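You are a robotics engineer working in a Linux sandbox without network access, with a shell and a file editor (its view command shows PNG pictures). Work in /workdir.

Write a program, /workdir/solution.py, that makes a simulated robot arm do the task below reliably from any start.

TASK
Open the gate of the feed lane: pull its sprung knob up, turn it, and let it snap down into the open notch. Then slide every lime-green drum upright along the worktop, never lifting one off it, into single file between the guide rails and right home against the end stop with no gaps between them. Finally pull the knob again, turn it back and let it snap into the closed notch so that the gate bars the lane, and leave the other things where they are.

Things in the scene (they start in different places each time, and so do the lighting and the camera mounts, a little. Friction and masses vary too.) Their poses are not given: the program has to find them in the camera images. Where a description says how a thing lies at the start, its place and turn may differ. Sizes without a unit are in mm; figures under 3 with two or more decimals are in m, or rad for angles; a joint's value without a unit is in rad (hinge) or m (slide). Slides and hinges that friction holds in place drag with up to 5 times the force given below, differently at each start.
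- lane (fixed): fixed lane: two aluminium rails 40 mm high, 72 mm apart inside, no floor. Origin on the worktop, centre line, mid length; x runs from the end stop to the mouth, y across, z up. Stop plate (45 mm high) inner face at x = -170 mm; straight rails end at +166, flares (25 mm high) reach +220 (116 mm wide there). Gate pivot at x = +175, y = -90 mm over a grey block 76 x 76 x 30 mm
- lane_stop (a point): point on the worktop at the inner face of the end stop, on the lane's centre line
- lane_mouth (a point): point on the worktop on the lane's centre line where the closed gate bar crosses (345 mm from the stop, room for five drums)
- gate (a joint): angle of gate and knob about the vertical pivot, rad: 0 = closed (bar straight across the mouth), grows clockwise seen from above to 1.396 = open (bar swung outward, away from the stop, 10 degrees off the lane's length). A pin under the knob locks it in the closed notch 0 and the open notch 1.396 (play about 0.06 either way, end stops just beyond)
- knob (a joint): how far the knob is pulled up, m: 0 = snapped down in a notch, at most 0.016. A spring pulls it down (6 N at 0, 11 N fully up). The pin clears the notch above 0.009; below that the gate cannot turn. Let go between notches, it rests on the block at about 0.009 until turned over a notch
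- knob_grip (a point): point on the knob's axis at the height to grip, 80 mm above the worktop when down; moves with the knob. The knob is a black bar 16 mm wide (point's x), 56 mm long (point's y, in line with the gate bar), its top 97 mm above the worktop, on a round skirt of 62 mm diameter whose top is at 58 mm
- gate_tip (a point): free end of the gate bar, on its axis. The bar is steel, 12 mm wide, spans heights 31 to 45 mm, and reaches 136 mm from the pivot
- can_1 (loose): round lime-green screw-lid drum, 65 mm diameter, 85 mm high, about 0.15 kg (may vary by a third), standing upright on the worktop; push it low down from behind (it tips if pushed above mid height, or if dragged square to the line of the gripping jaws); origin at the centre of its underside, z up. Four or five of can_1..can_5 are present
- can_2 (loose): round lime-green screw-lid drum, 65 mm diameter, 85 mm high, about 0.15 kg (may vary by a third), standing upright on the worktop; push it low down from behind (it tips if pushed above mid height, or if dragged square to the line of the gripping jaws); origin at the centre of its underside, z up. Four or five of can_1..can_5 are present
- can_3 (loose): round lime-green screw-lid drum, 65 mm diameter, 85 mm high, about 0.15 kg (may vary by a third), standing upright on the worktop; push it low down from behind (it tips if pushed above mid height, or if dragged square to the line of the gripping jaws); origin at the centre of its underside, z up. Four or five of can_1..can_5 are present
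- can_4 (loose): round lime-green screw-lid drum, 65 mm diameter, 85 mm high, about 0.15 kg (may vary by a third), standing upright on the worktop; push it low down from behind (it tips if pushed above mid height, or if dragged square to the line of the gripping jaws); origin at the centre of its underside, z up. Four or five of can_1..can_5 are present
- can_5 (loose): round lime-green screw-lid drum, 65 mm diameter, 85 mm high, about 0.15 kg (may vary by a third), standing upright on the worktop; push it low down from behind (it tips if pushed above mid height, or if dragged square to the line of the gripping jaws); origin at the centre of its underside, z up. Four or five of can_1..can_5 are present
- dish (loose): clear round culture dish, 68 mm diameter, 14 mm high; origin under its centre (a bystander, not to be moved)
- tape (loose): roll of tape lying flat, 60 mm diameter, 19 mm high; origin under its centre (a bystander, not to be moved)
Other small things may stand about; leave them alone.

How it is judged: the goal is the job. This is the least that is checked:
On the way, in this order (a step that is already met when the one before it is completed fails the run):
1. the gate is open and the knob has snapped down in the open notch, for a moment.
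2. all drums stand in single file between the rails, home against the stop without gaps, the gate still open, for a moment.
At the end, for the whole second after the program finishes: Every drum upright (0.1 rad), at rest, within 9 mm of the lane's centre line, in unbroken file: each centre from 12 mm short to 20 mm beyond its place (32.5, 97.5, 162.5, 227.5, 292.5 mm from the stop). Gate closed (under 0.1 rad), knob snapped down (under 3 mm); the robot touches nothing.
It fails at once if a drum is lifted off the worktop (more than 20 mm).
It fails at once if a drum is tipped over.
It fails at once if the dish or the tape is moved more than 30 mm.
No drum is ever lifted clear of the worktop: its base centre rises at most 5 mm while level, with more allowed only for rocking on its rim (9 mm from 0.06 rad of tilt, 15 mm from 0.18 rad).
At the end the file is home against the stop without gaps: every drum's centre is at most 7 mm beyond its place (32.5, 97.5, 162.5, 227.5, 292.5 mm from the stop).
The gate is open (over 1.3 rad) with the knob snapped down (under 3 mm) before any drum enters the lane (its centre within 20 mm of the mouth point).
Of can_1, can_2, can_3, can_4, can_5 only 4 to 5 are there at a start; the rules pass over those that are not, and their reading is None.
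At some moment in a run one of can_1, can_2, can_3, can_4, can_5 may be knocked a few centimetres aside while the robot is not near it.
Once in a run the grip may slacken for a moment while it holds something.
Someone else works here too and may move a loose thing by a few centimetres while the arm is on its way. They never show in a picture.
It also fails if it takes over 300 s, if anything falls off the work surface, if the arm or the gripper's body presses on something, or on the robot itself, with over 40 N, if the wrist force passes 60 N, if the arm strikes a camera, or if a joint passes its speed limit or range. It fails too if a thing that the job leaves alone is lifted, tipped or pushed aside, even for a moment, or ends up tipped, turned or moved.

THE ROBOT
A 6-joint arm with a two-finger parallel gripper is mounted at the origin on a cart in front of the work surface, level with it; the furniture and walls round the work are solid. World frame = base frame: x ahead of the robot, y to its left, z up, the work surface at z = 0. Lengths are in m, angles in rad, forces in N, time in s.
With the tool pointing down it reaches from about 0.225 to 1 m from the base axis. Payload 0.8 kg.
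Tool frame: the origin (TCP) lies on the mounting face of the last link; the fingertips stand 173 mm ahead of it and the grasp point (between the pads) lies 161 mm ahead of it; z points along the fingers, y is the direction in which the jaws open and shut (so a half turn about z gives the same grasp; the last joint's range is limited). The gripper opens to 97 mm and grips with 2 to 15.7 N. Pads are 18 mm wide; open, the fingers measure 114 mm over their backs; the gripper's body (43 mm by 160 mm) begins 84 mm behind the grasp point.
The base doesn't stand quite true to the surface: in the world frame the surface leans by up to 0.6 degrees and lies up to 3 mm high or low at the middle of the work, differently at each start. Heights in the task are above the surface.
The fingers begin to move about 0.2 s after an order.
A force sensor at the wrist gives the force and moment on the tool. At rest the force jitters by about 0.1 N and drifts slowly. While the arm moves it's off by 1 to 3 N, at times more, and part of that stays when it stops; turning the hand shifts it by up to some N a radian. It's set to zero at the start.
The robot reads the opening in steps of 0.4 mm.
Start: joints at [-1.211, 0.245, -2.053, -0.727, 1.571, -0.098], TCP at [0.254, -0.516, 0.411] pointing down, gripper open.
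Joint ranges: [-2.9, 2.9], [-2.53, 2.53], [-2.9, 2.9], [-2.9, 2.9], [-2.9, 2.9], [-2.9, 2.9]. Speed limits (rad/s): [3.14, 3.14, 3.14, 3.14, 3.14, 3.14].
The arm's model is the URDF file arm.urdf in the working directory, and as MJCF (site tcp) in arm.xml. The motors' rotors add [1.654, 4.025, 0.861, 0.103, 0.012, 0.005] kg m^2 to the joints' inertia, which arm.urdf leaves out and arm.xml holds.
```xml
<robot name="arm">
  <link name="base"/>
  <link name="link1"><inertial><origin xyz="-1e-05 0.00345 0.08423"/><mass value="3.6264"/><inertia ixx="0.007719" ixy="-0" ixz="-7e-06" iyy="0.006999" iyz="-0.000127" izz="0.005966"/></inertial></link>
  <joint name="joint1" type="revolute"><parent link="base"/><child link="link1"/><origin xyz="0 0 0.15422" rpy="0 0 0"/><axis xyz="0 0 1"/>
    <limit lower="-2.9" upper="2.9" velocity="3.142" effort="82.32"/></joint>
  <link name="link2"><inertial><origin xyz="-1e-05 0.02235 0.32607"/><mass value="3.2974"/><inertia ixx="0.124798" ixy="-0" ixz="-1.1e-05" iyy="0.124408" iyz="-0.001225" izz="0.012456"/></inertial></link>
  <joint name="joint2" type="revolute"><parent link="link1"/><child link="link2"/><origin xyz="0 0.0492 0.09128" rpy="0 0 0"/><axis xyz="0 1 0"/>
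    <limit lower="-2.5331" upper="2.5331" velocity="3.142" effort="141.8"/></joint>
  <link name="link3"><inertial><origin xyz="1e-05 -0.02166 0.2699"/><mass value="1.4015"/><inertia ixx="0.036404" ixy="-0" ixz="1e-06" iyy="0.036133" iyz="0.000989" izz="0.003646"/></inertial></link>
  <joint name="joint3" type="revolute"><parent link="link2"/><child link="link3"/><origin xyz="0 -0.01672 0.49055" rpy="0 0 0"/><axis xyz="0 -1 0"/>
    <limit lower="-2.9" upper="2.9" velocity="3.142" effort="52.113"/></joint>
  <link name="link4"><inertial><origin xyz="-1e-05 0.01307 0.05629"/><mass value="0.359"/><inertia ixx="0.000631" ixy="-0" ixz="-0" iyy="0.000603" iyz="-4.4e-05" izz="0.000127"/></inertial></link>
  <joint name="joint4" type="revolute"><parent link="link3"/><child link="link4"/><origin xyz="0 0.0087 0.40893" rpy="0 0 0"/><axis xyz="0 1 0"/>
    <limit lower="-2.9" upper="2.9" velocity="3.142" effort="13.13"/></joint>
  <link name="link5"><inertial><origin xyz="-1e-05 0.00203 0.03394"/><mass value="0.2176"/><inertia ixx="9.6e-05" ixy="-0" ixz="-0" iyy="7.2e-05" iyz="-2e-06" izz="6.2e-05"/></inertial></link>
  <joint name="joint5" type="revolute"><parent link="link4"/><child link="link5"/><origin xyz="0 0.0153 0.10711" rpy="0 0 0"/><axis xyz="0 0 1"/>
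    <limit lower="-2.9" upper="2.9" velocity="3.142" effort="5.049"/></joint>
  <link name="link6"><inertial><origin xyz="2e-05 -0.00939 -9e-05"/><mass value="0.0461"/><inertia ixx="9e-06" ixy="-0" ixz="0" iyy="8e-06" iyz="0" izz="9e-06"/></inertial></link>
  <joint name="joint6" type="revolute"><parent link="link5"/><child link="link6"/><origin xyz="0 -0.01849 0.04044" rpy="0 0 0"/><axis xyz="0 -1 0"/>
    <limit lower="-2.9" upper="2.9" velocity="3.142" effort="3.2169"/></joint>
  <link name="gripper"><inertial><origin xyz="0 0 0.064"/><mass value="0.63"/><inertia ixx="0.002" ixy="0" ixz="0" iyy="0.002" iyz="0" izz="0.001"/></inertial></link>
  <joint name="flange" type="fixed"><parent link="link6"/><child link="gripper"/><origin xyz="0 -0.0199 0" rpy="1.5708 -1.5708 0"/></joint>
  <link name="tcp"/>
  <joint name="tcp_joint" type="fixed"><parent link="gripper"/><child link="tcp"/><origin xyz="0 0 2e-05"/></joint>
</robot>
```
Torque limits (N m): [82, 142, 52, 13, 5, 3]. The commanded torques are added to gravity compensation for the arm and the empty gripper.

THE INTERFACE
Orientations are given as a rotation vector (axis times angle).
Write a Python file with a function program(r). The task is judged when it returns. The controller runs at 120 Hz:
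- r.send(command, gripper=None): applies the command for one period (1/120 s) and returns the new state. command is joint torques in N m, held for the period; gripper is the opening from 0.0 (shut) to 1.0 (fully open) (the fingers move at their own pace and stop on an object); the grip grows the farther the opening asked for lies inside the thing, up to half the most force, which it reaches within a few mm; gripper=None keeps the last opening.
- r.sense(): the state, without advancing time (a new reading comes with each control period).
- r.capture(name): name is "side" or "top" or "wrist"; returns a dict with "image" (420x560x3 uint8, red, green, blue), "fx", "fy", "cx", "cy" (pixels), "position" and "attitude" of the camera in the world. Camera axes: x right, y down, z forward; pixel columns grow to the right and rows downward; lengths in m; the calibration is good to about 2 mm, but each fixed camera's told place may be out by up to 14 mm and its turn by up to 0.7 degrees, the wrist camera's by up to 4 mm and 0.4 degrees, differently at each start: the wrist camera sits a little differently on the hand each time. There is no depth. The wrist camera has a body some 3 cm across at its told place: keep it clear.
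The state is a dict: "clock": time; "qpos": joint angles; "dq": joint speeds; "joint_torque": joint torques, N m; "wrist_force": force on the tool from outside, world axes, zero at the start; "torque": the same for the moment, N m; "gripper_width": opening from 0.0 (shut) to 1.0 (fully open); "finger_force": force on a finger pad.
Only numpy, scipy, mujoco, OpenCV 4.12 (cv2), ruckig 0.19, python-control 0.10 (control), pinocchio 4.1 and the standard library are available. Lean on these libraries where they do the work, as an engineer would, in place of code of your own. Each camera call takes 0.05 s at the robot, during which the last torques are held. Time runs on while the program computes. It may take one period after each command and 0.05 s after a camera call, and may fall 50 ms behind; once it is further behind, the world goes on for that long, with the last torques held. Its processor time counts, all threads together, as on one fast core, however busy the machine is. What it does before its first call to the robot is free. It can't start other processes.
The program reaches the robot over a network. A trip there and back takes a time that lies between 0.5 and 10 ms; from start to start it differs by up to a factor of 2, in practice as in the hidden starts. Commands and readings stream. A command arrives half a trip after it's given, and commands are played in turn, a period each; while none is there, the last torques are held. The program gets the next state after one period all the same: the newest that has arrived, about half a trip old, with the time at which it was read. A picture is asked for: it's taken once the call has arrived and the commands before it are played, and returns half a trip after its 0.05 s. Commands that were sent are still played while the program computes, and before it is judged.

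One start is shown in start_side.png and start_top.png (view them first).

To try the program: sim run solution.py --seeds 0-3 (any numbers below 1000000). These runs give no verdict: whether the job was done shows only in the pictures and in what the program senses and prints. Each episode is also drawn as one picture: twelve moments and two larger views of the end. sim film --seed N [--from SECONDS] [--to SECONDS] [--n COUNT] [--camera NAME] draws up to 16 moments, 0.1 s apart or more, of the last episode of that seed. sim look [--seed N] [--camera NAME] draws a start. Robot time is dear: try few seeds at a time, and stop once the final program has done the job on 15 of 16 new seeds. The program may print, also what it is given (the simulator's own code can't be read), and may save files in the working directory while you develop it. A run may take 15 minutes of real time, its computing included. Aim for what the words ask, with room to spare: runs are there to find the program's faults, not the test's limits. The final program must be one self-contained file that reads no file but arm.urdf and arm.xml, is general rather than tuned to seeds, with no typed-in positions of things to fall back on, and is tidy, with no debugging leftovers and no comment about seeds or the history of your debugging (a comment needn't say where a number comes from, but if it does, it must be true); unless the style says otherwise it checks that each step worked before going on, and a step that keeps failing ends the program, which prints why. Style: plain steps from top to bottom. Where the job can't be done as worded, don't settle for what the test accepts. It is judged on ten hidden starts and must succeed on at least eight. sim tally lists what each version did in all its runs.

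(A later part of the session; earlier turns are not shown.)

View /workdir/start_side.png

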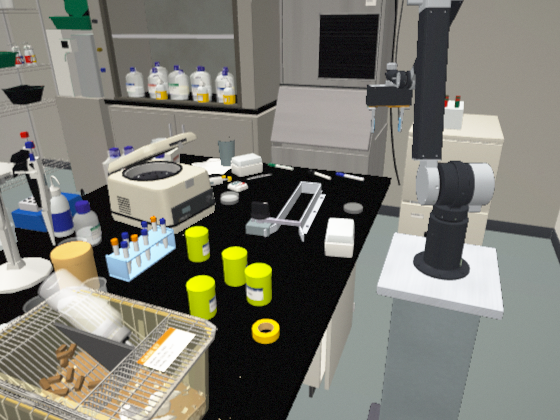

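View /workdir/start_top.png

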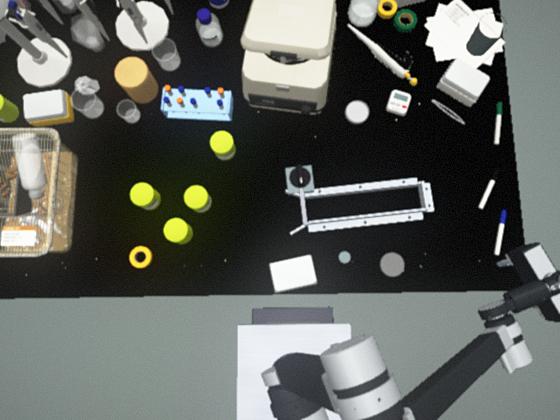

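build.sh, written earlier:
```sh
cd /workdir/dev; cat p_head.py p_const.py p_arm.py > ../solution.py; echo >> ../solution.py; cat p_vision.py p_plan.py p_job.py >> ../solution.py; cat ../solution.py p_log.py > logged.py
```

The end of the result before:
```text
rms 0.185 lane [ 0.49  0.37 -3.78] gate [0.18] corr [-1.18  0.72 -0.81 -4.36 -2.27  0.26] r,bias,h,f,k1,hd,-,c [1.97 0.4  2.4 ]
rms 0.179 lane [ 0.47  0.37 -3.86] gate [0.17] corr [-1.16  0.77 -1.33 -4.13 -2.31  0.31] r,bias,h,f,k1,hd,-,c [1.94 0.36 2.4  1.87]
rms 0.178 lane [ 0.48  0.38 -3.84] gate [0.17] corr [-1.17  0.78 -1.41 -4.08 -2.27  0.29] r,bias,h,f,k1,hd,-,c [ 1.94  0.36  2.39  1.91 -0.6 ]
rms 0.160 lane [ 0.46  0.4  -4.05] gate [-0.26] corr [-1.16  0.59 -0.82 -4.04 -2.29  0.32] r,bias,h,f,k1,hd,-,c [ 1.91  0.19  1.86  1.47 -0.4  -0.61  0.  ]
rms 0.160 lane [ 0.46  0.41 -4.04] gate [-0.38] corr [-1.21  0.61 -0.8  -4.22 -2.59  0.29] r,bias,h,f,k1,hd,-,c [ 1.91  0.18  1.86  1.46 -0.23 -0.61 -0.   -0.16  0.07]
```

```bash
cd /workdir && cat > dev/ed.py <<'EOF'
def ed(name,*pairs):
    p=f'/workdir/dev/p_{name}.py'; s=open(p).read()
    for a,b in zip(pairs[::2],pairs[1::2]):
        assert a in s,(name,a); s=s.replace(a,b)
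    open(p,'w').write(s)
EOF
PYTHONPATH=dev python - <<'EOF'
from ed import ed
ed('const',"POINTER_RADIUS = 0.016","POINTER_RADIUS, POINTER_Z = 0.018, 0.099",
 "# Seen in the pictures: the rails' feet and the white pointer on top of the knob.","# Measured: the rails' feet, the white pointer on top of the knob, a drum between the pads.",
 "# How the hand","DRUM_WAIST = 0.063\n\n# How the hand","0.099\n\nDRUM_W","0.099\nDRUM_W",
 "DRUM_GRIP = 0.060     # opening asked for to hold one\n","DRUM_GRIP = 0.058     # opening asked for to hold one\nDRUM_PRESS = 4.0      # N with which a gripped drum is kept down on the worktop\n")
ed('vision',"KNOB_TOP","POINTER_Z","    return 1000 * (lane.to_lane(view.on_plane(pixels, z)) - points[0]) @ normal","    bloom = 0.0003  # bright things look a little wider than they are\n    return 1000 * ((lane.to_lane(view.on_plane(pixels, z)) - points[0]) @ normal - bloom)")
ed('arm','''stop=None):
        """Go straight to a pose. Returns False if stop() cut the move short."""''','''stop=None, press=None):
        """Go straight to a pose. Returns False if stop() cut the move short.

        With press, the height gives way by a few mm to hold that upward force on the hand.
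        """''',
"""        while True:
            result = planner.update(now, then)
            self.pose = np.array(then.new_position)
""","""        sink = 0.0
        while True:
            result = planner.update(now, then)
            if press is not None:
                sink = np.clip(sink + DT * 0.0004 * (press - self.wrench[2]), -0.0015, 0.003)
            self.pose = np.array(then.new_position) - (0, 0, sink, 0, 0, 0)
""")
ed('job',"pointer_place(self.lane, gate), KNOB_TOP","pointer_place(self.lane, gate), POINTER_Z",
"""        if not self.lower(KNOB_Z):
            return self.say("the fingers met something above the knob")
""","""        if not self.lower(KNOB_Z + max(self.knob_lift, 0)):
            return self.say("the fingers met something above the knob")
""",
"""            pull = KNOB_PULL - max(self.knob_lift, 0)
            self.to_height(KNOB_Z + pull, 0.03)
            twist = arm.wrench[5]
            if not arm.move(on_knob(KNOB_Z + pull, notch), spin=0.8,
                            stop=lambda: abs(arm.wrench[5] - twist) > 0.35):
                self.say("the knob would not turn")
            self.to_height(KNOB_Z - 0.001, 0.03, stop=self.feels((0, 0, 1), 12))
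""","""            seated = self.feels((0, 0, 1), 1.5)
            self.to_height(KNOB_Z + KNOB_PULL, 0.03, stop=self.feels((0, 0, -1), 20))
            if not arm.move(on_knob(KNOB_Z + KNOB_PULL, notch), spin=0.8, stop=lambda: abs(twist()) > 0.35):
                self.say("the knob would not turn")
            self.to_height(KNOB_Z, 0.025, stop=seated)
""",
"""        if notch == GATE_OPEN:
""","""        def twist():
            lever = FINGER_REACH * arm.hand()[1][:, 2]
            return (arm.wrench[3:] - np.cross(lever, arm.wrench[:3]))[2]

        if notch == GATE_OPEN:
""",
"abs(self.jaws(DRUM_GRIP) - 2 * DRUM_RADIUS) < 0.004","abs(self.jaws(DRUM_GRIP) - DRUM_WAIST) < 0.003",
"self.gap() < 2 * DRUM_RADIUS - 0.004","self.gap() < DRUM_WAIST - 0.003",
"""        # Held a shade lower than it was gripped, the drum keeps its weight on the worktop.
        done = all(arm.move(self.at((x, y), SLIDE_Z - 0.0007, yaw), 0.12, 1.0, stop=snagged)
                   for x, y, yaw in way[1:])
""","""        self.to_height(SLIDE_Z - 0.002, 0.004, stop=self.feels((0, 0, 1), DRUM_PRESS / 2))
        done = all(arm.move(self.at((x, y), arm.pose[2], yaw), 0.12, 1.0, snagged, before[2] + DRUM_PRESS)
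                   for x, y, yaw in way[1:])
""")
EOF
sh dev/build.sh; time sim run dev/logged.py --seeds 9
```

```text
seed 9: ran (126.1 s, 1.3 s of it while the program computed)
  peaks (forces smoothed over 0.04 s; joint_speed as a share of its limit): {'wrist_N': 22.64, 'joint_speed': 0.57}; upsets: ['can_1 was moved 22 mm at 7.2 s', 'can_5 knocked at 43.2 s']
  printed:
       0.2 s  found the lane and 4 drums
      17.2 s  worktop leans by -6.8, -3.6 mrad
      36.7 s  slid a drum out of the gate's swing
      40.2 s  gate at -0.000 rad, knob at 0.0 mm
      51.0 s  gate at 1.394 rad, knob at 0.1 mm
      66.6 s  pushed drum 1 to 28.4 mm from the stop
      69.1 s  file at [[78.2, -2.0]] mm
      74.5 s  pushed drum 1 to 28.3 mm from the stop
      77.1 s  file at [[72.4, 1.7]] mm
      82.4 s  pushed drum 1 to 28.3 mm from the stop
      84.9 s  file at [[77.5, 1.1]] mm
      90.3 s  pushed drum 1 to 28.3 mm from the stop
      92.9 s  file at [[76.9, 0.3]] mm
      98.2 s  pushed drum 1 to 28.3 mm from the stop
     100.8 s  file at [[78.0, 1.0]] mm
     106.1 s  pushed drum 1 to 28.3 mm from the stop
     108.7 s  file at [[79.1, 2.4]] mm
     114.1 s  pushed drum 1 to 28.3 mm from the stop
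     116.6 s  file at [[79.1, 1.5]] mm
     122.0 s  pushed drum 1 to 28.3 mm from the stop
     124.6 s  file at [[80.1, 0.6]] mm
     124.6 s  stopped: the drums would not all go home
    corr {'top': [1.5, 7.0, -4.7, -5.6, 1.7, -6.2], 'wrist': [-1.2, 0.5, -0.6, -4.7, -2.0, 0.1]} fric [ 4.86 11.5   3.44  1.02  0.36  0.26]
    log 22438
seed 9 drawn, picture: /workdir/pics/film_3_9.png
1 run

real	4m25.665s
user	0m0.072s
sys	0m0.004s
```

```bash
cd /workdir && python dev/plot.py 22438 41 76; sim film --seed 9 --from 65 --to 68 --n 12 --camera wrist
```

View /workdir/pics/a.png

View /workdir/pics/film_3_9.png

```text
picture: /workdir/pics/part_0_9.png
```

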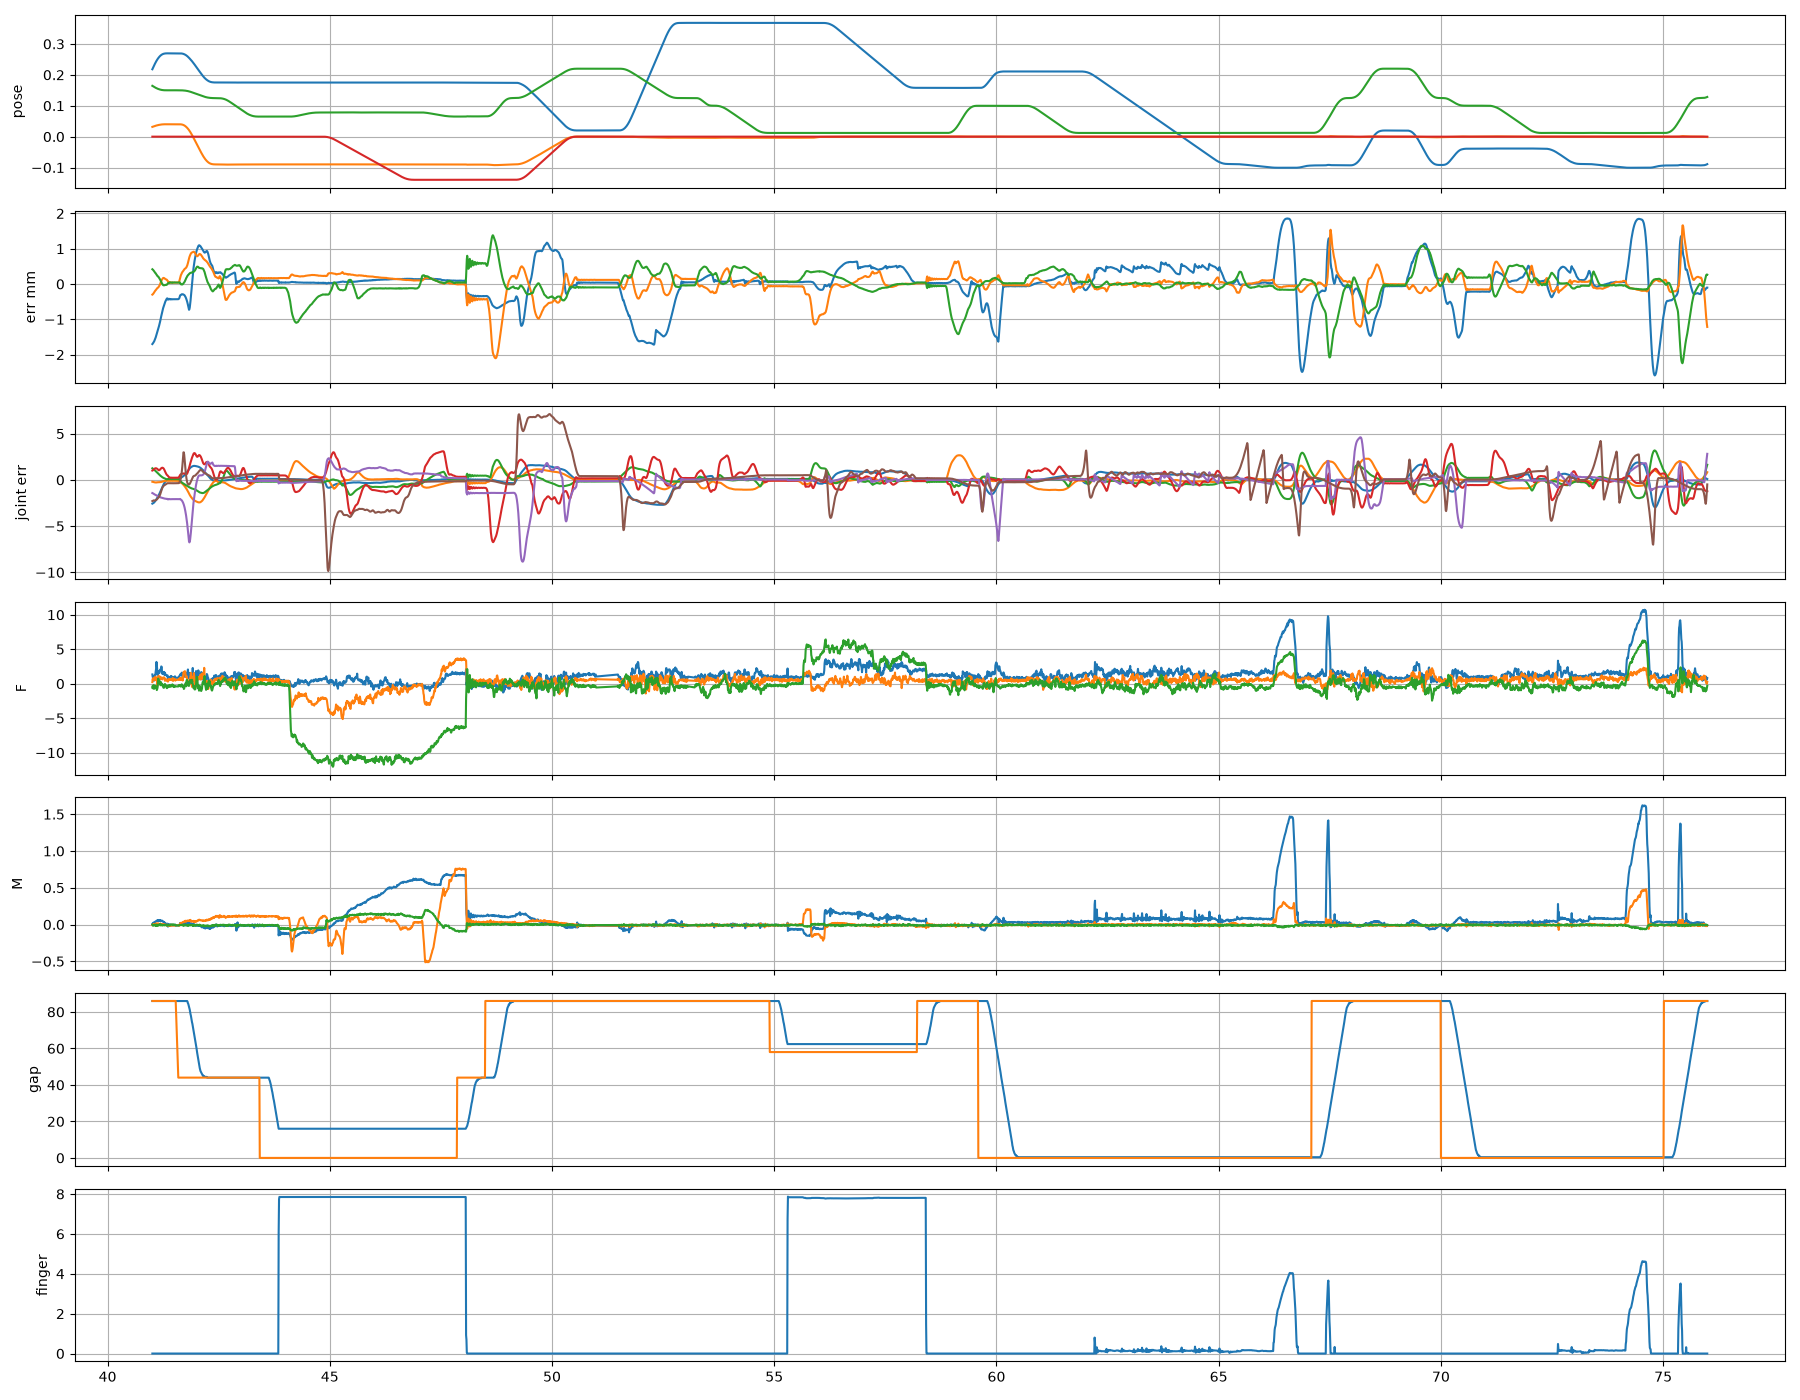

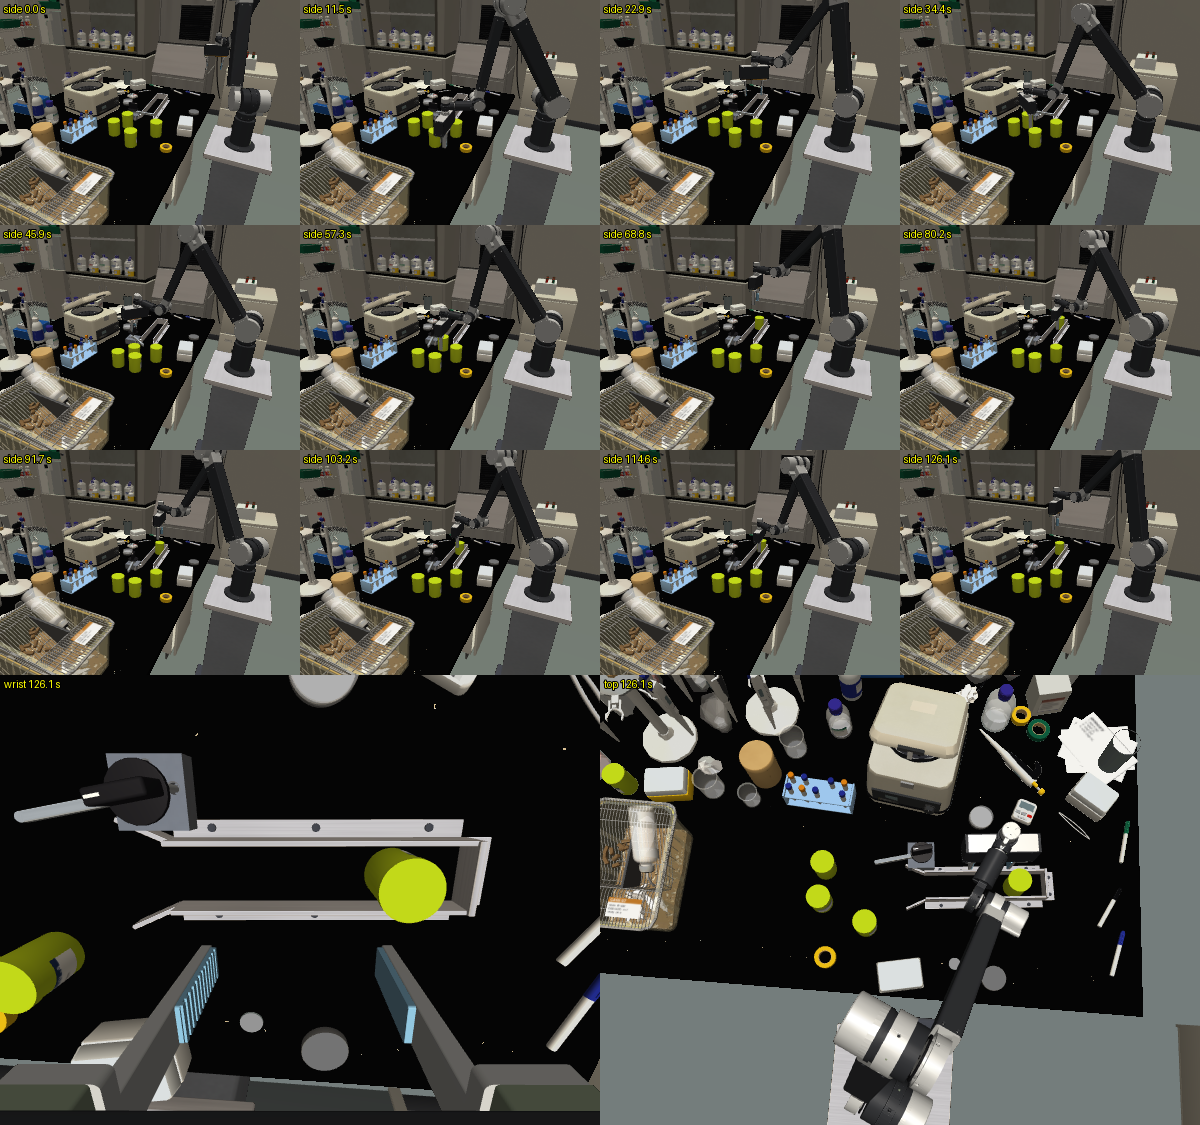

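```bash
cd /workdir && PYTHONPATH=dev python - <<'EOF'
from ed import ed
ed('job','''    def travel(self, target):
        if self.arm.pose[2] < CLEAR_Z - 0.001:
            self.to_height(CLEAR_Z)
''','''    def travel(self, target, gap=DRUM_GAP):
        """Rise clear of everything, then set the jaws while going to a pose."""
        if self.arm.pose[2] < CLEAR_Z - 0.001:
            self.to_height(CLEAR_Z)
        self.jaws(gap, wait=False)
''',
"        self.jaws(DRUM_GAP, wait=False)\n","",
"        self.jaws(0, wait=False)\n        for _","        for _",
"self.travel(self.at(spot, CLEAR_Z))","self.travel(self.at(spot, CLEAR_Z), 0)",
"        self.jaws(0.044, wait=False)\n        self.travel(on_knob(CLEAR_Z, self.gate))","        self.travel(on_knob(CLEAR_Z, self.gate), KNOB_GAP)",
"self.jaws(0.044)","self.jaws(KNOB_GAP)",
"job.travel(job.at(job.file()[-1], CLEAR_Z))","job.travel(job.at(job.file()[-1], CLEAR_Z), 0)",
"10 + count)","6 + count)","home - 0.006","home - 0.014",
"all(abs(drum[0] - place_in_file(n)) < 0.004 for","all(-0.010 < drum[0] - place_in_file(n) < 0.004 for")
ed('const',"DRUM_GAP = ","KNOB_GAP = 0.044      # jaws open round the knob\nDRUM_GAP = ")
EOF
sh dev/build.sh; time sim run dev/logged.py --seeds 20,26
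```

```text
seed 20: ran (150.35 s, 2.14 s of it while the program computed)
  peaks (forces smoothed over 0.04 s; joint_speed as a share of its limit): {'wrist_N': 24.3, 'joint_speed': 0.57}; upsets: ['can_1 was moved 26 mm at 6.8 s', 'grip slack at 37.6 s']
  printed:
       0.2 s  found the lane and 5 drums
      16.9 s  worktop leans by 5.9, -6.2 mrad
      40.7 s  gate at 1.385 rad, knob at -2.6 mm
      59.4 s  pushed drum 1 to 28.3 mm from the stop
      62.0 s  file at [[30.5, 4.5]] mm
      79.2 s  pushed drum 2 to 89.7 mm from the stop
      81.7 s  file at [[30.4, 4.5], [94.1, -5.4]] mm
      98.1 s  pushed drum 3 to 152.1 mm from the stop
     100.5 s  file at [[29.5, 4.8], [92.9, -5.4], [157.0, 4.2]] mm
     117.5 s  pushed drum 4 to 214.7 mm from the stop
     120.0 s  file at [[29.2, 4.9], [92.5, -5.4], [156.4, 4.6], [220.2, 4.7]] mm
     136.6 s  pushed drum 5 to 279.4 mm from the stop
     139.2 s  file at [[29.0, 5.0], [92.4, -5.5], [156.2, 4.6], [219.6, 4.8], [283.6, 1.5]] mm
     148.8 s  gate at 0.002 rad, knob at -0.1 mm
     148.8 s  done
    corr {'top': [-7.8, -1.9, 4.5, -0.3, -3.1, 4.3], 'wrist': [-0.4, 1.7, -0.2, 3.1, 1.8, 2.3]} fric [ 5.18 11.47  3.81  1.02  0.37  0.24]
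    log 23648
seed 26: ran (167.82 s, 2.53 s of it while the program computed)
  peaks (forces smoothed over 0.04 s; joint_speed as a share of its limit): {'wrist_N': 24.23, 'joint_speed': 0.58}; upsets: ['can_1 knocked at 60.2 s']
  printed:
       0.2 s  found the lane and 5 drums
      17.6 s  worktop leans by -1.7, -3.4 mrad
      36.7 s  slid a drum out of the gate's swing
      39.5 s  gate at 0.001 rad, knob at 0.1 mm
      46.2 s  slid a drum out of the gate's swing
      49.6 s  gate at 0.001 rad, knob at -0.1 mm
      60.5 s  gate at 1.398 rad, knob at -0.0 mm
      77.9 s  pushed drum 1 to 28.5 mm from the stop
      80.4 s  file at [[31.4, -0.1]] mm
      96.6 s  pushed drum 2 to 90.5 mm from the stop
      99.1 s  file at [[31.2, 1.8], [95.8, -4.0]] mm
     115.4 s  pushed drum 3 to 152.9 mm from the stop
     117.8 s  file at [[31.3, 2.4], [96.0, -5.6], [160.3, -5.3]] mm
     136.1 s  pushed drum 4 to 214.5 mm from the stop
     138.6 s  file at [[30.4, 4.6], [94.6, -5.8], [157.7, 0.7], [221.5, 3.1]] mm
     154.1 s  pushed drum 5 to 279.0 mm from the stop
     156.7 s  file at [[29.3, 5.0], [93.8, -5.7], [156.8, 2.1], [220.2, 4.3], [284.2, -5.5]] mm
     166.3 s  gate at 0.000 rad, knob at 0.1 mm
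     166.3 s  done
    corr {'top': [3.1, -6.5, -5.4, 7.0, 4.3, -11.6], 'wrist': [0.2, -1.0, -1.5, 4.3, 3.7, -3.4]} fric [ 5.29 11.43  3.82  0.94  0.32  0.25]
    log 21167
seed 20 drawn, picture: /workdir/pics/film_5_20.png
seed 26 drawn, picture: /workdir/pics/film_5_26.png
2 run

real	7m1.299s
user	0m0.043s
sys	0m0.026s
```

View /workdir/pics/film_5_20.png

```bash
cd /workdir && python dev/plot.py 21167 139 167; cp pics/a.png pics/b.png; python dev/plot.py 23648 32 62
```

View /workdir/pics/a.png

View /workdir/pics/b.png

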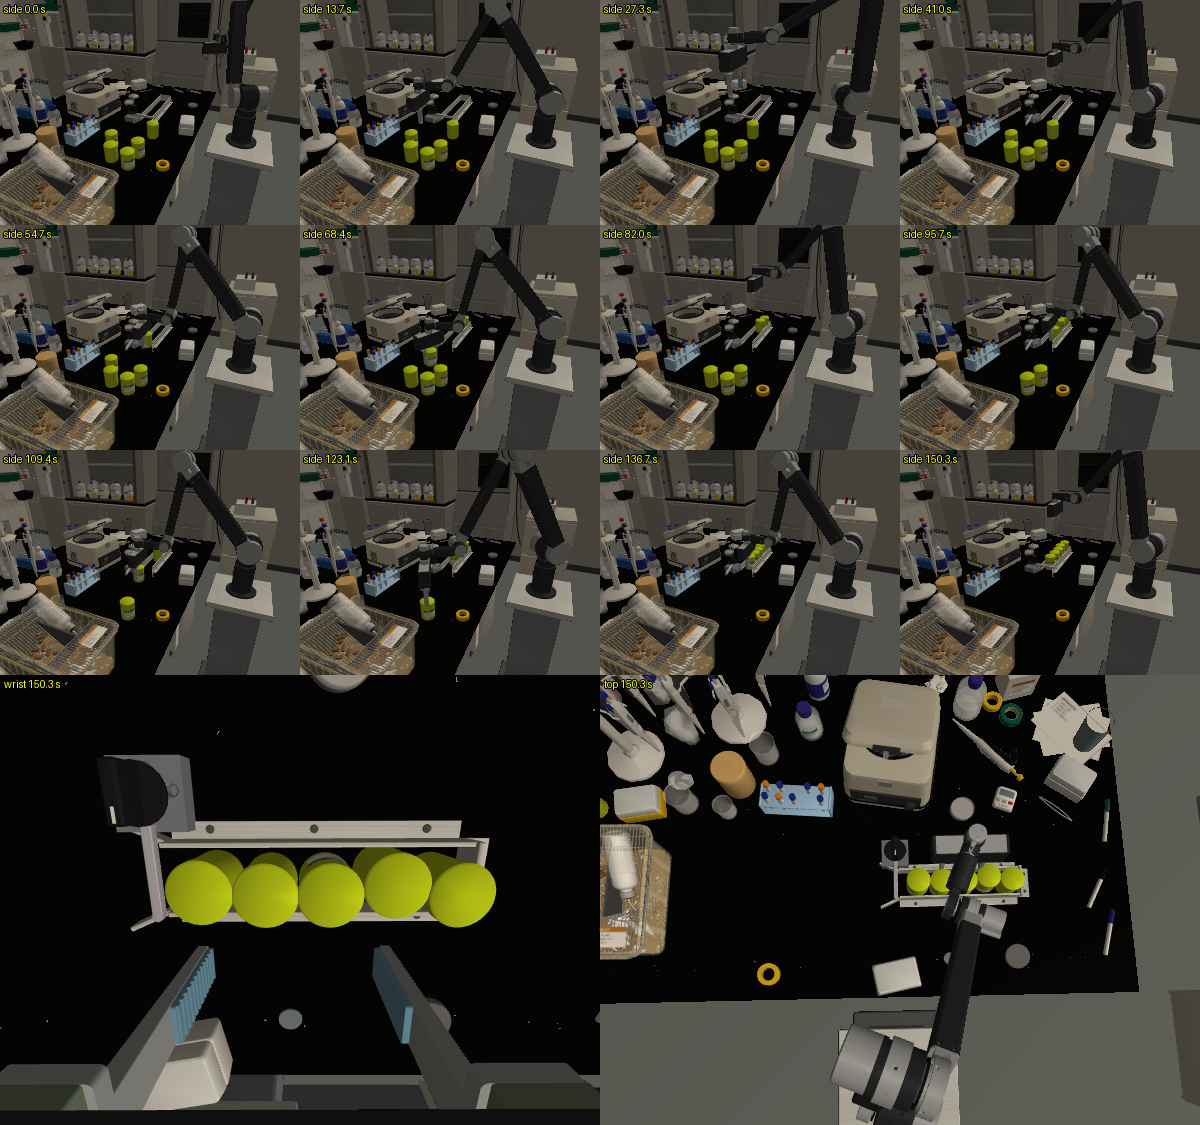

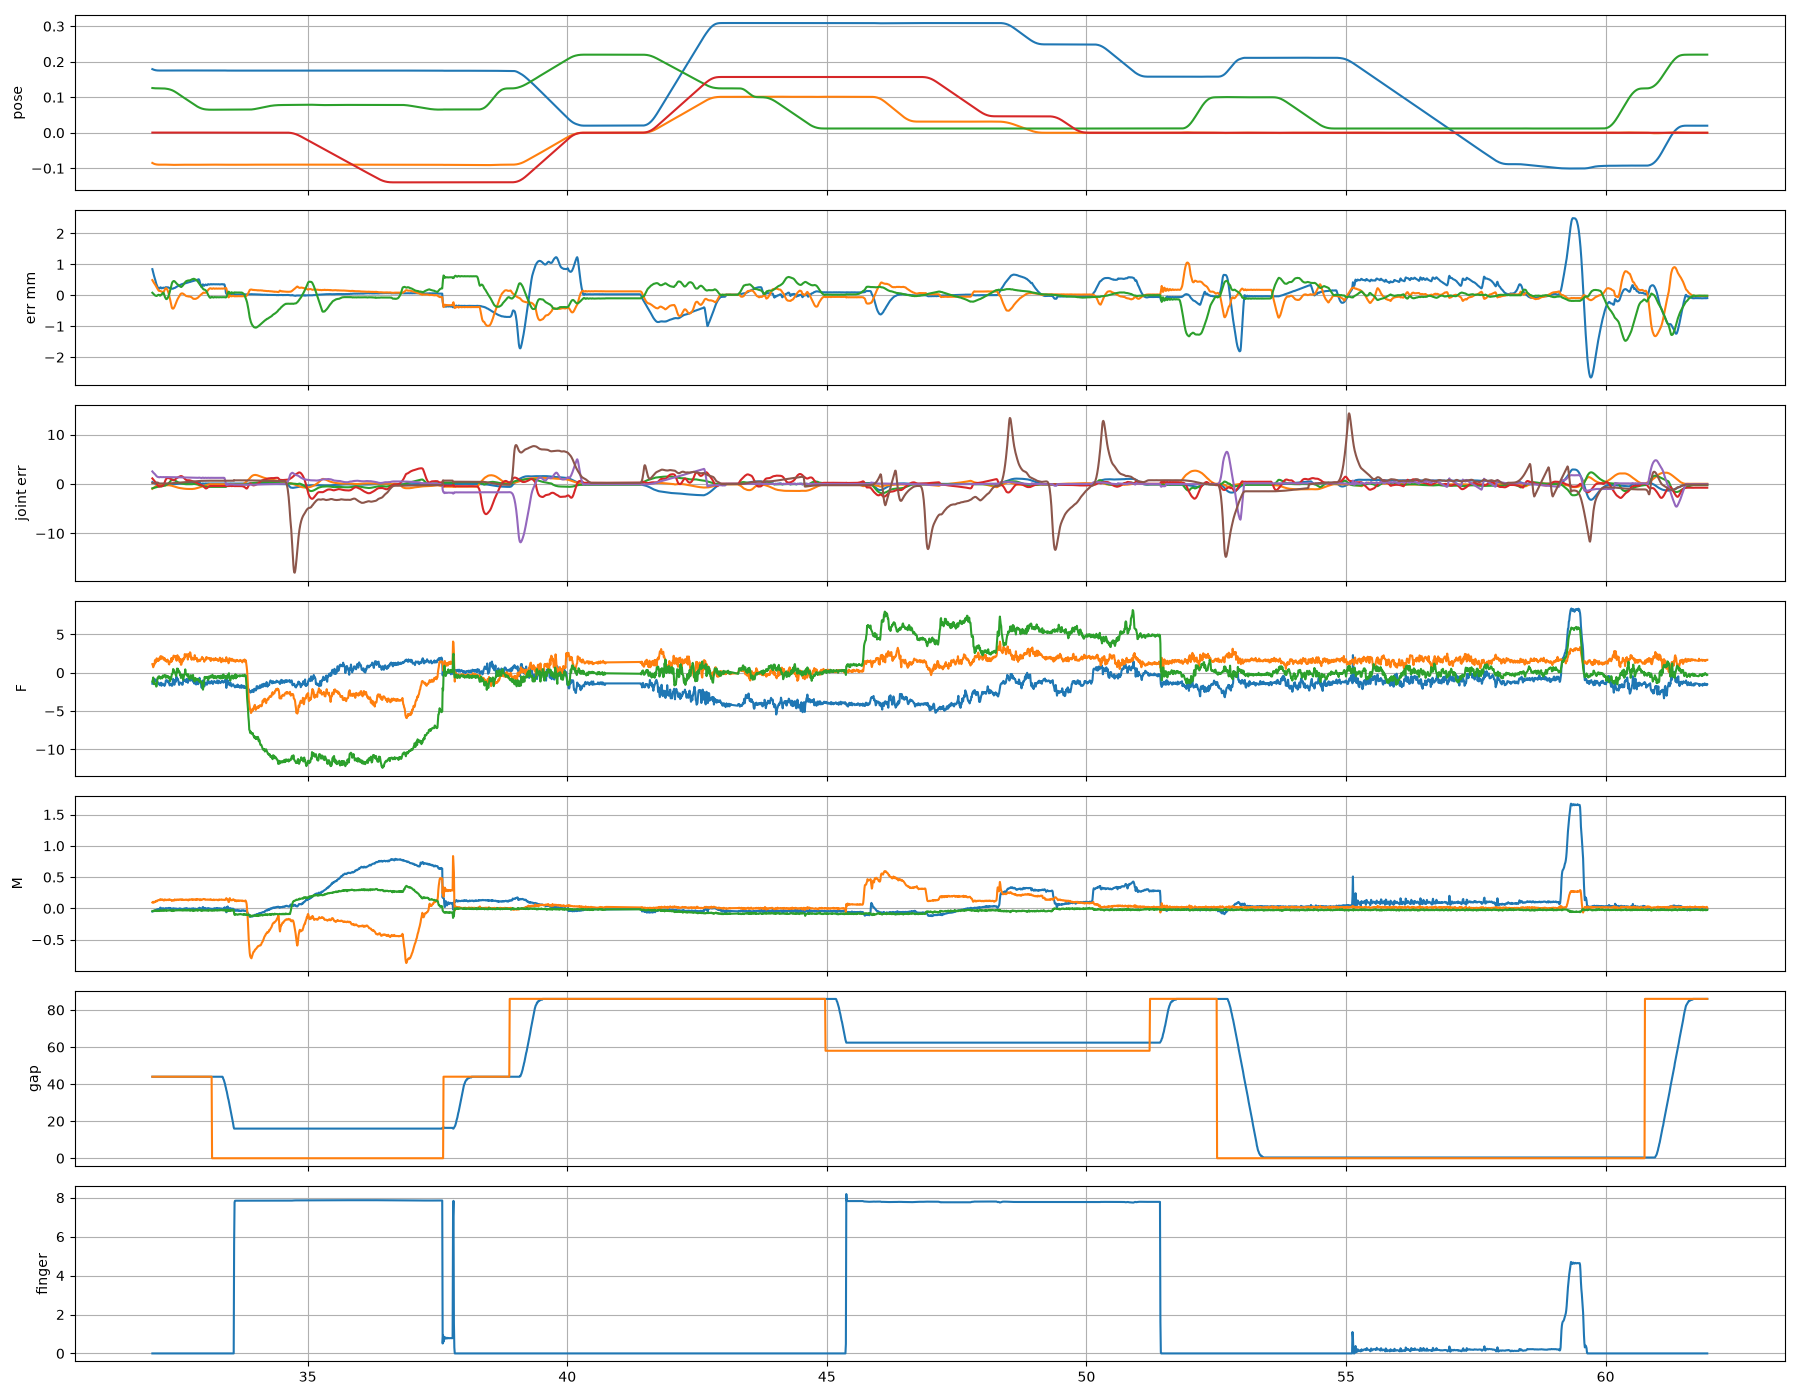

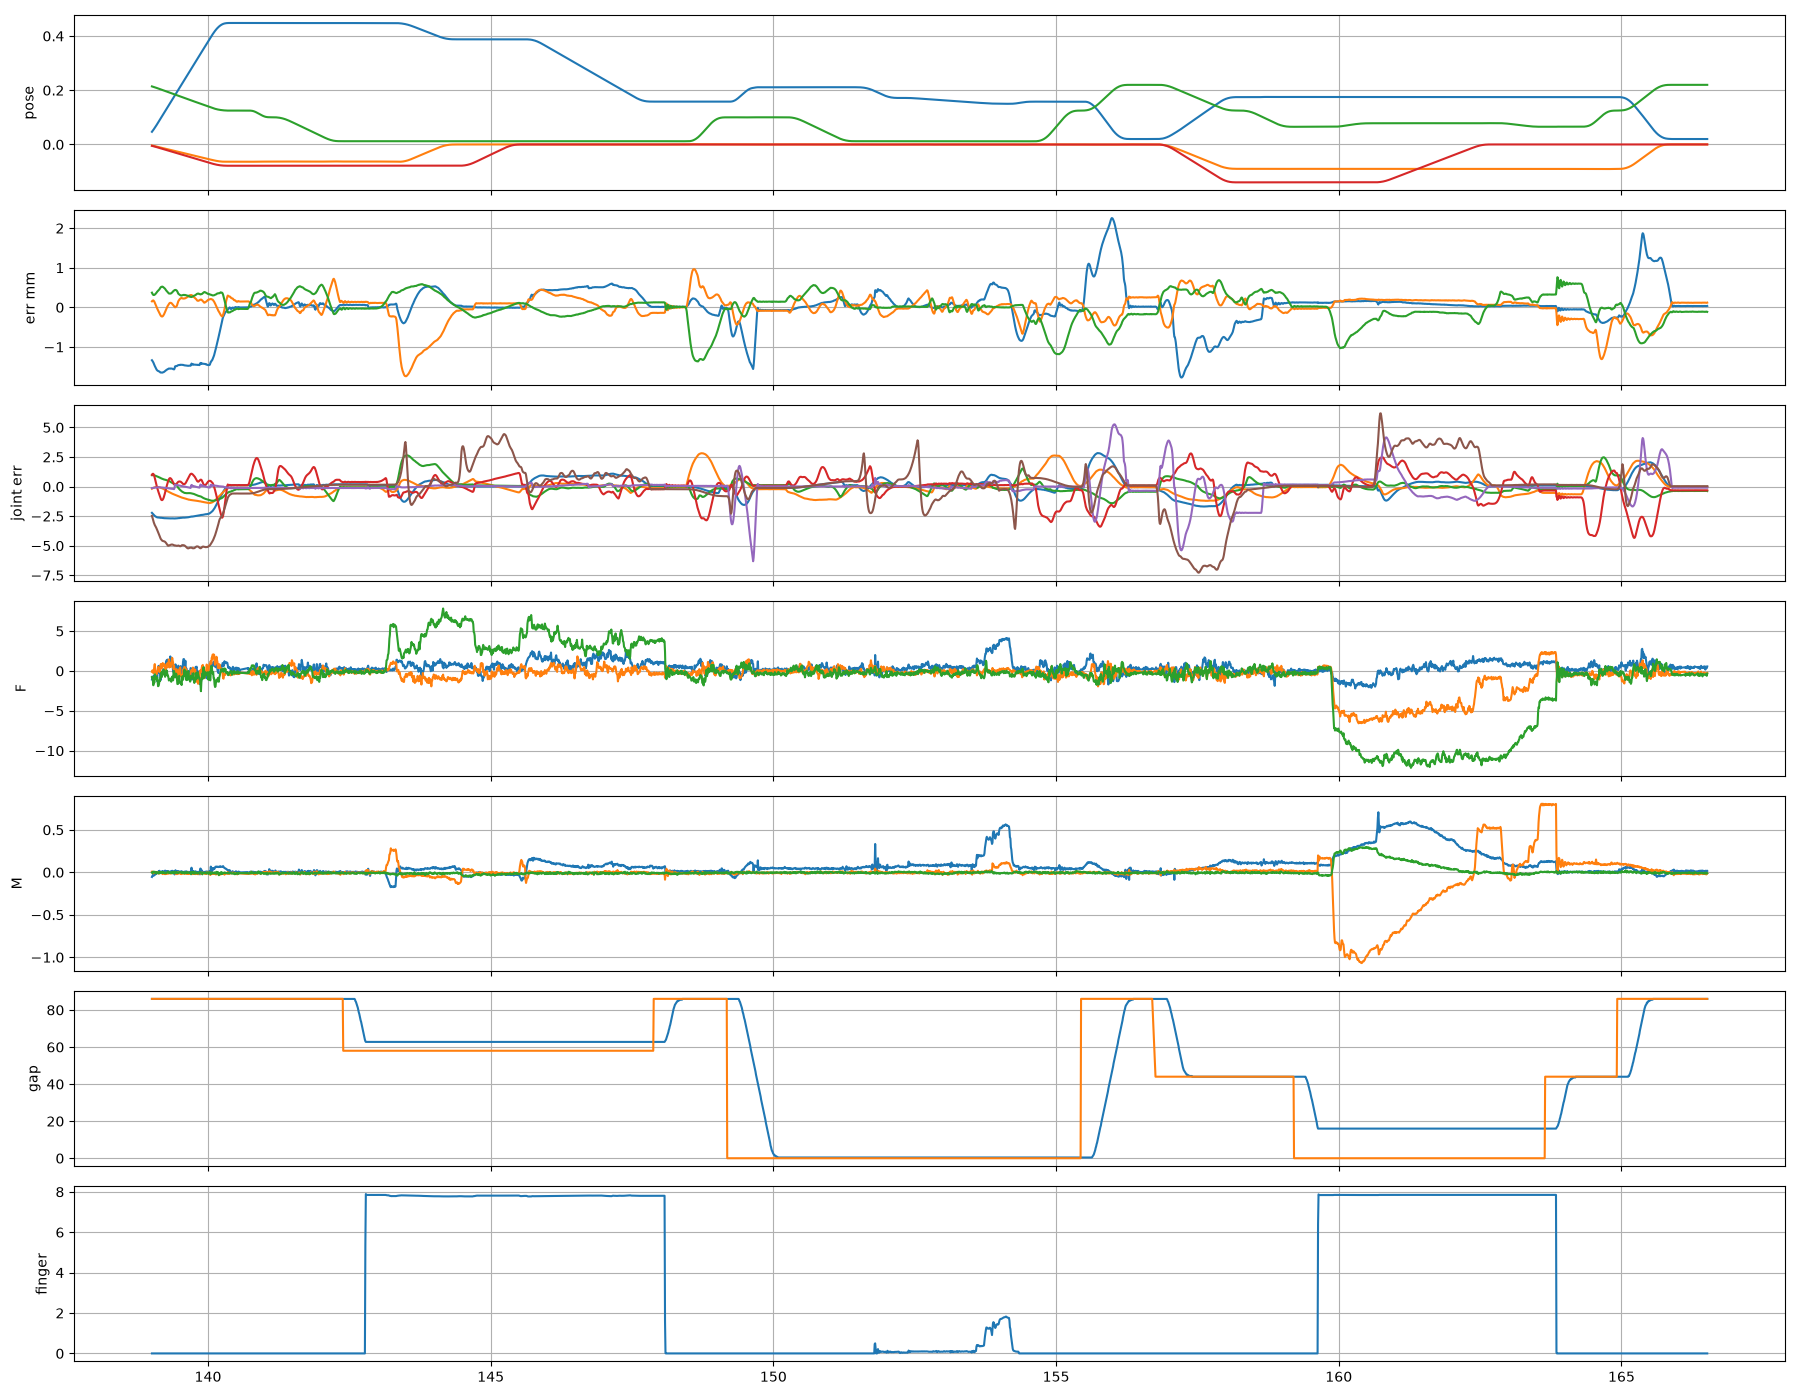

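```bash
cd /workdir && cat > dev/t_lid.py <<'EOF'
import pickle,sys
src=open('solution.py').read()
src=src.replace("        drums.append(centre)","        drums.append(centre); ST.append((np.mean((np.abs(np.linalg.norm(rim-centre,axis=1)-DRUM_RADIUS)<.0015)&(fall>15)),sc,view.sample(view.lime,centre[None,None],DRUM_HEIGHT)[0,0],view.shot['name'],round(view.shot['t'],1),centre.round(3)))").replace("        centre = spots[score.argmax()]\n","        centre = spots[score.argmax()]; sc=score.max()\n")
exec(src); tiles=[]
for tag in sys.argv[1:]:
  ST=[]
  L,pics,lane,corr,frame=pickle.load(open(f'dev/log_{tag}.pkl','rb')); lane=Lane(*lane)
  class A: bench_rotation,bench_origin=frame
  G=[]
  for p in pics:
    v=View(p,A,corr[p['name']]); find_drums(v)
    if p['name']=='wrist' and abs(v.position[2]-.372)<.01:
        g=read_gate(v,lane); G.append('%.3f/%.1f'%(g[0],1e3*g[1])); last=v if g[0]>1 else locals().get('last')
  s=np.arange(-.08,.16,.0006); tiles.append(last.sample(last.shot['image'],lane.to_bench(PIVOT+grid(s,s-.04)),POINTER_Z)[...,::-1].copy())
  print(tag,G,'peak F at',L[np.linalg.norm(L[:,19:22],axis=1).argmax(),0],'min lime',min(x[2] for x in ST),'min score',min(x[1] for x in ST))
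  for x in sorted(ST,key=lambda x:x[0])[:6]: print('   ',x)
cv2.imwrite('pics/a.png',np.hstack(tiles))
EOF
python dev/t_lid.py 23648 21167 22438
```

View /workdir/pics/a.png

```text
23648 ['-0.005/-0.1', '-0.005/-0.1', '-0.005/-0.1', '1.385/-2.6', '1.385/-2.9', '1.386/-2.6', '1.385/-3.0', '1.385/-0.4', '1.385/-0.3', '0.002/-0.1'] peak F at 10.9 min lime 141.79688 min score 45.739401792868584
    (np.float64(0.16666666666666666), np.float64(45.739401792868584), np.float32(153.98438), 'wrist', 13.1, array([0.541, 0.371]))
    (np.float64(0.3333333333333333), np.float64(84.40630634014425), np.float32(175.09766), 'top', 29.4, array([0.421, 0.324]))
    (np.float64(0.3333333333333333), np.float64(83.964840619992), np.float32(176.27344), 'top', 29.9, array([0.421, 0.324]))
    (np.float64(0.3333333333333333), np.float64(83.66958070412662), np.float32(173.35742), 'top', 40.7, array([0.421, 0.324]))
    (np.float64(0.3333333333333333), np.float64(84.30660932491989), np.float32(175.65625), 'top', 62.0, array([0.421, 0.323]))
    (np.float64(0.3333333333333333), np.float64(83.95400453225162), np.float32(174.0), 'top', 81.7, array([0.421, 0.324]))
21167 ['0.000/0.0', '0.000/0.0', '0.001/0.0', '0.001/0.1', '0.001/-0.1', '1.398/-0.0', '1.398/0.1', '1.398/0.1', '1.398/0.1', '1.398/0.1', '1.398/0.1', '0.000/0.1'] peak F at 5.35 min lime 155.29395 min score 75.1706292568109
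    (np.float64(0.5), np.float64(125.38545109675482), np.float32(177.27344), 'top', 0.2, array([0.52 , 0.281]))
    (np.float64(0.5), np.float64(125.3061961638622), np.float32(174.3711), 'top', 30.5, array([0.617, 0.292]))
    (np.float64(0.5), np.float64(125.24685434194713), np.float32(173.36816), 'top', 30.5, array([0.519, 0.281]))
    (np.float64(0.5), np.float64(130.2722887870593), np.float32(174.51367), 'top', 39.5, array([0.452, 0.097]))
    (np.float64(0.5), np.float64(125.13793006310098), np.float32(176.20996), 'top', 39.5, array([0.52 , 0.281]))
    (np.float64(0.5), np.float64(124.72015850360579), np.float32(175.9375), 'top', 49.6, array([0.519, 0.281]))
22438 ['-0.000/0.0', '-0.000/0.0', '-0.000/0.0', '-0.000/0.0', '1.394/0.1', '1.394/0.0', '1.394/0.1', '1.394/0.2', '1.394/-0.0', '1.394/0.1', '1.394/0.1', '1.394/0.2', '1.394/0.0'] peak F at 11.1167 min lime 150.0 min score 65.60832957732373
    (np.float64(0.4583333333333333), np.float64(130.71187337239584), np.float32(176.42188), 'top', 69.1, array([0.577, 0.238]))
    (np.float64(0.4791666666666667), np.float64(130.10692420372598), np.float32(175.2539), 'top', 116.6, array([0.577, 0.238]))
    (np.float64(0.4791666666666667), np.float64(130.3565861628606), np.float32(174.0332), 'top', 124.6, array([0.578, 0.238]))
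    (np.float64(0.5), np.float64(130.04069010416669), np.float32(175.21094), 'top', 0.2, array([0.499, 0.248]))
    (np.float64(0.5), np.float64(127.49245668068912), np.float32(174.91797), 'top', 40.2, array([0.531, 0.151]))
    (np.float64(0.5), np.float64(130.10837652744394), np.float32(176.44531), 'top', 51.0, array([0.578, 0.237]))
```

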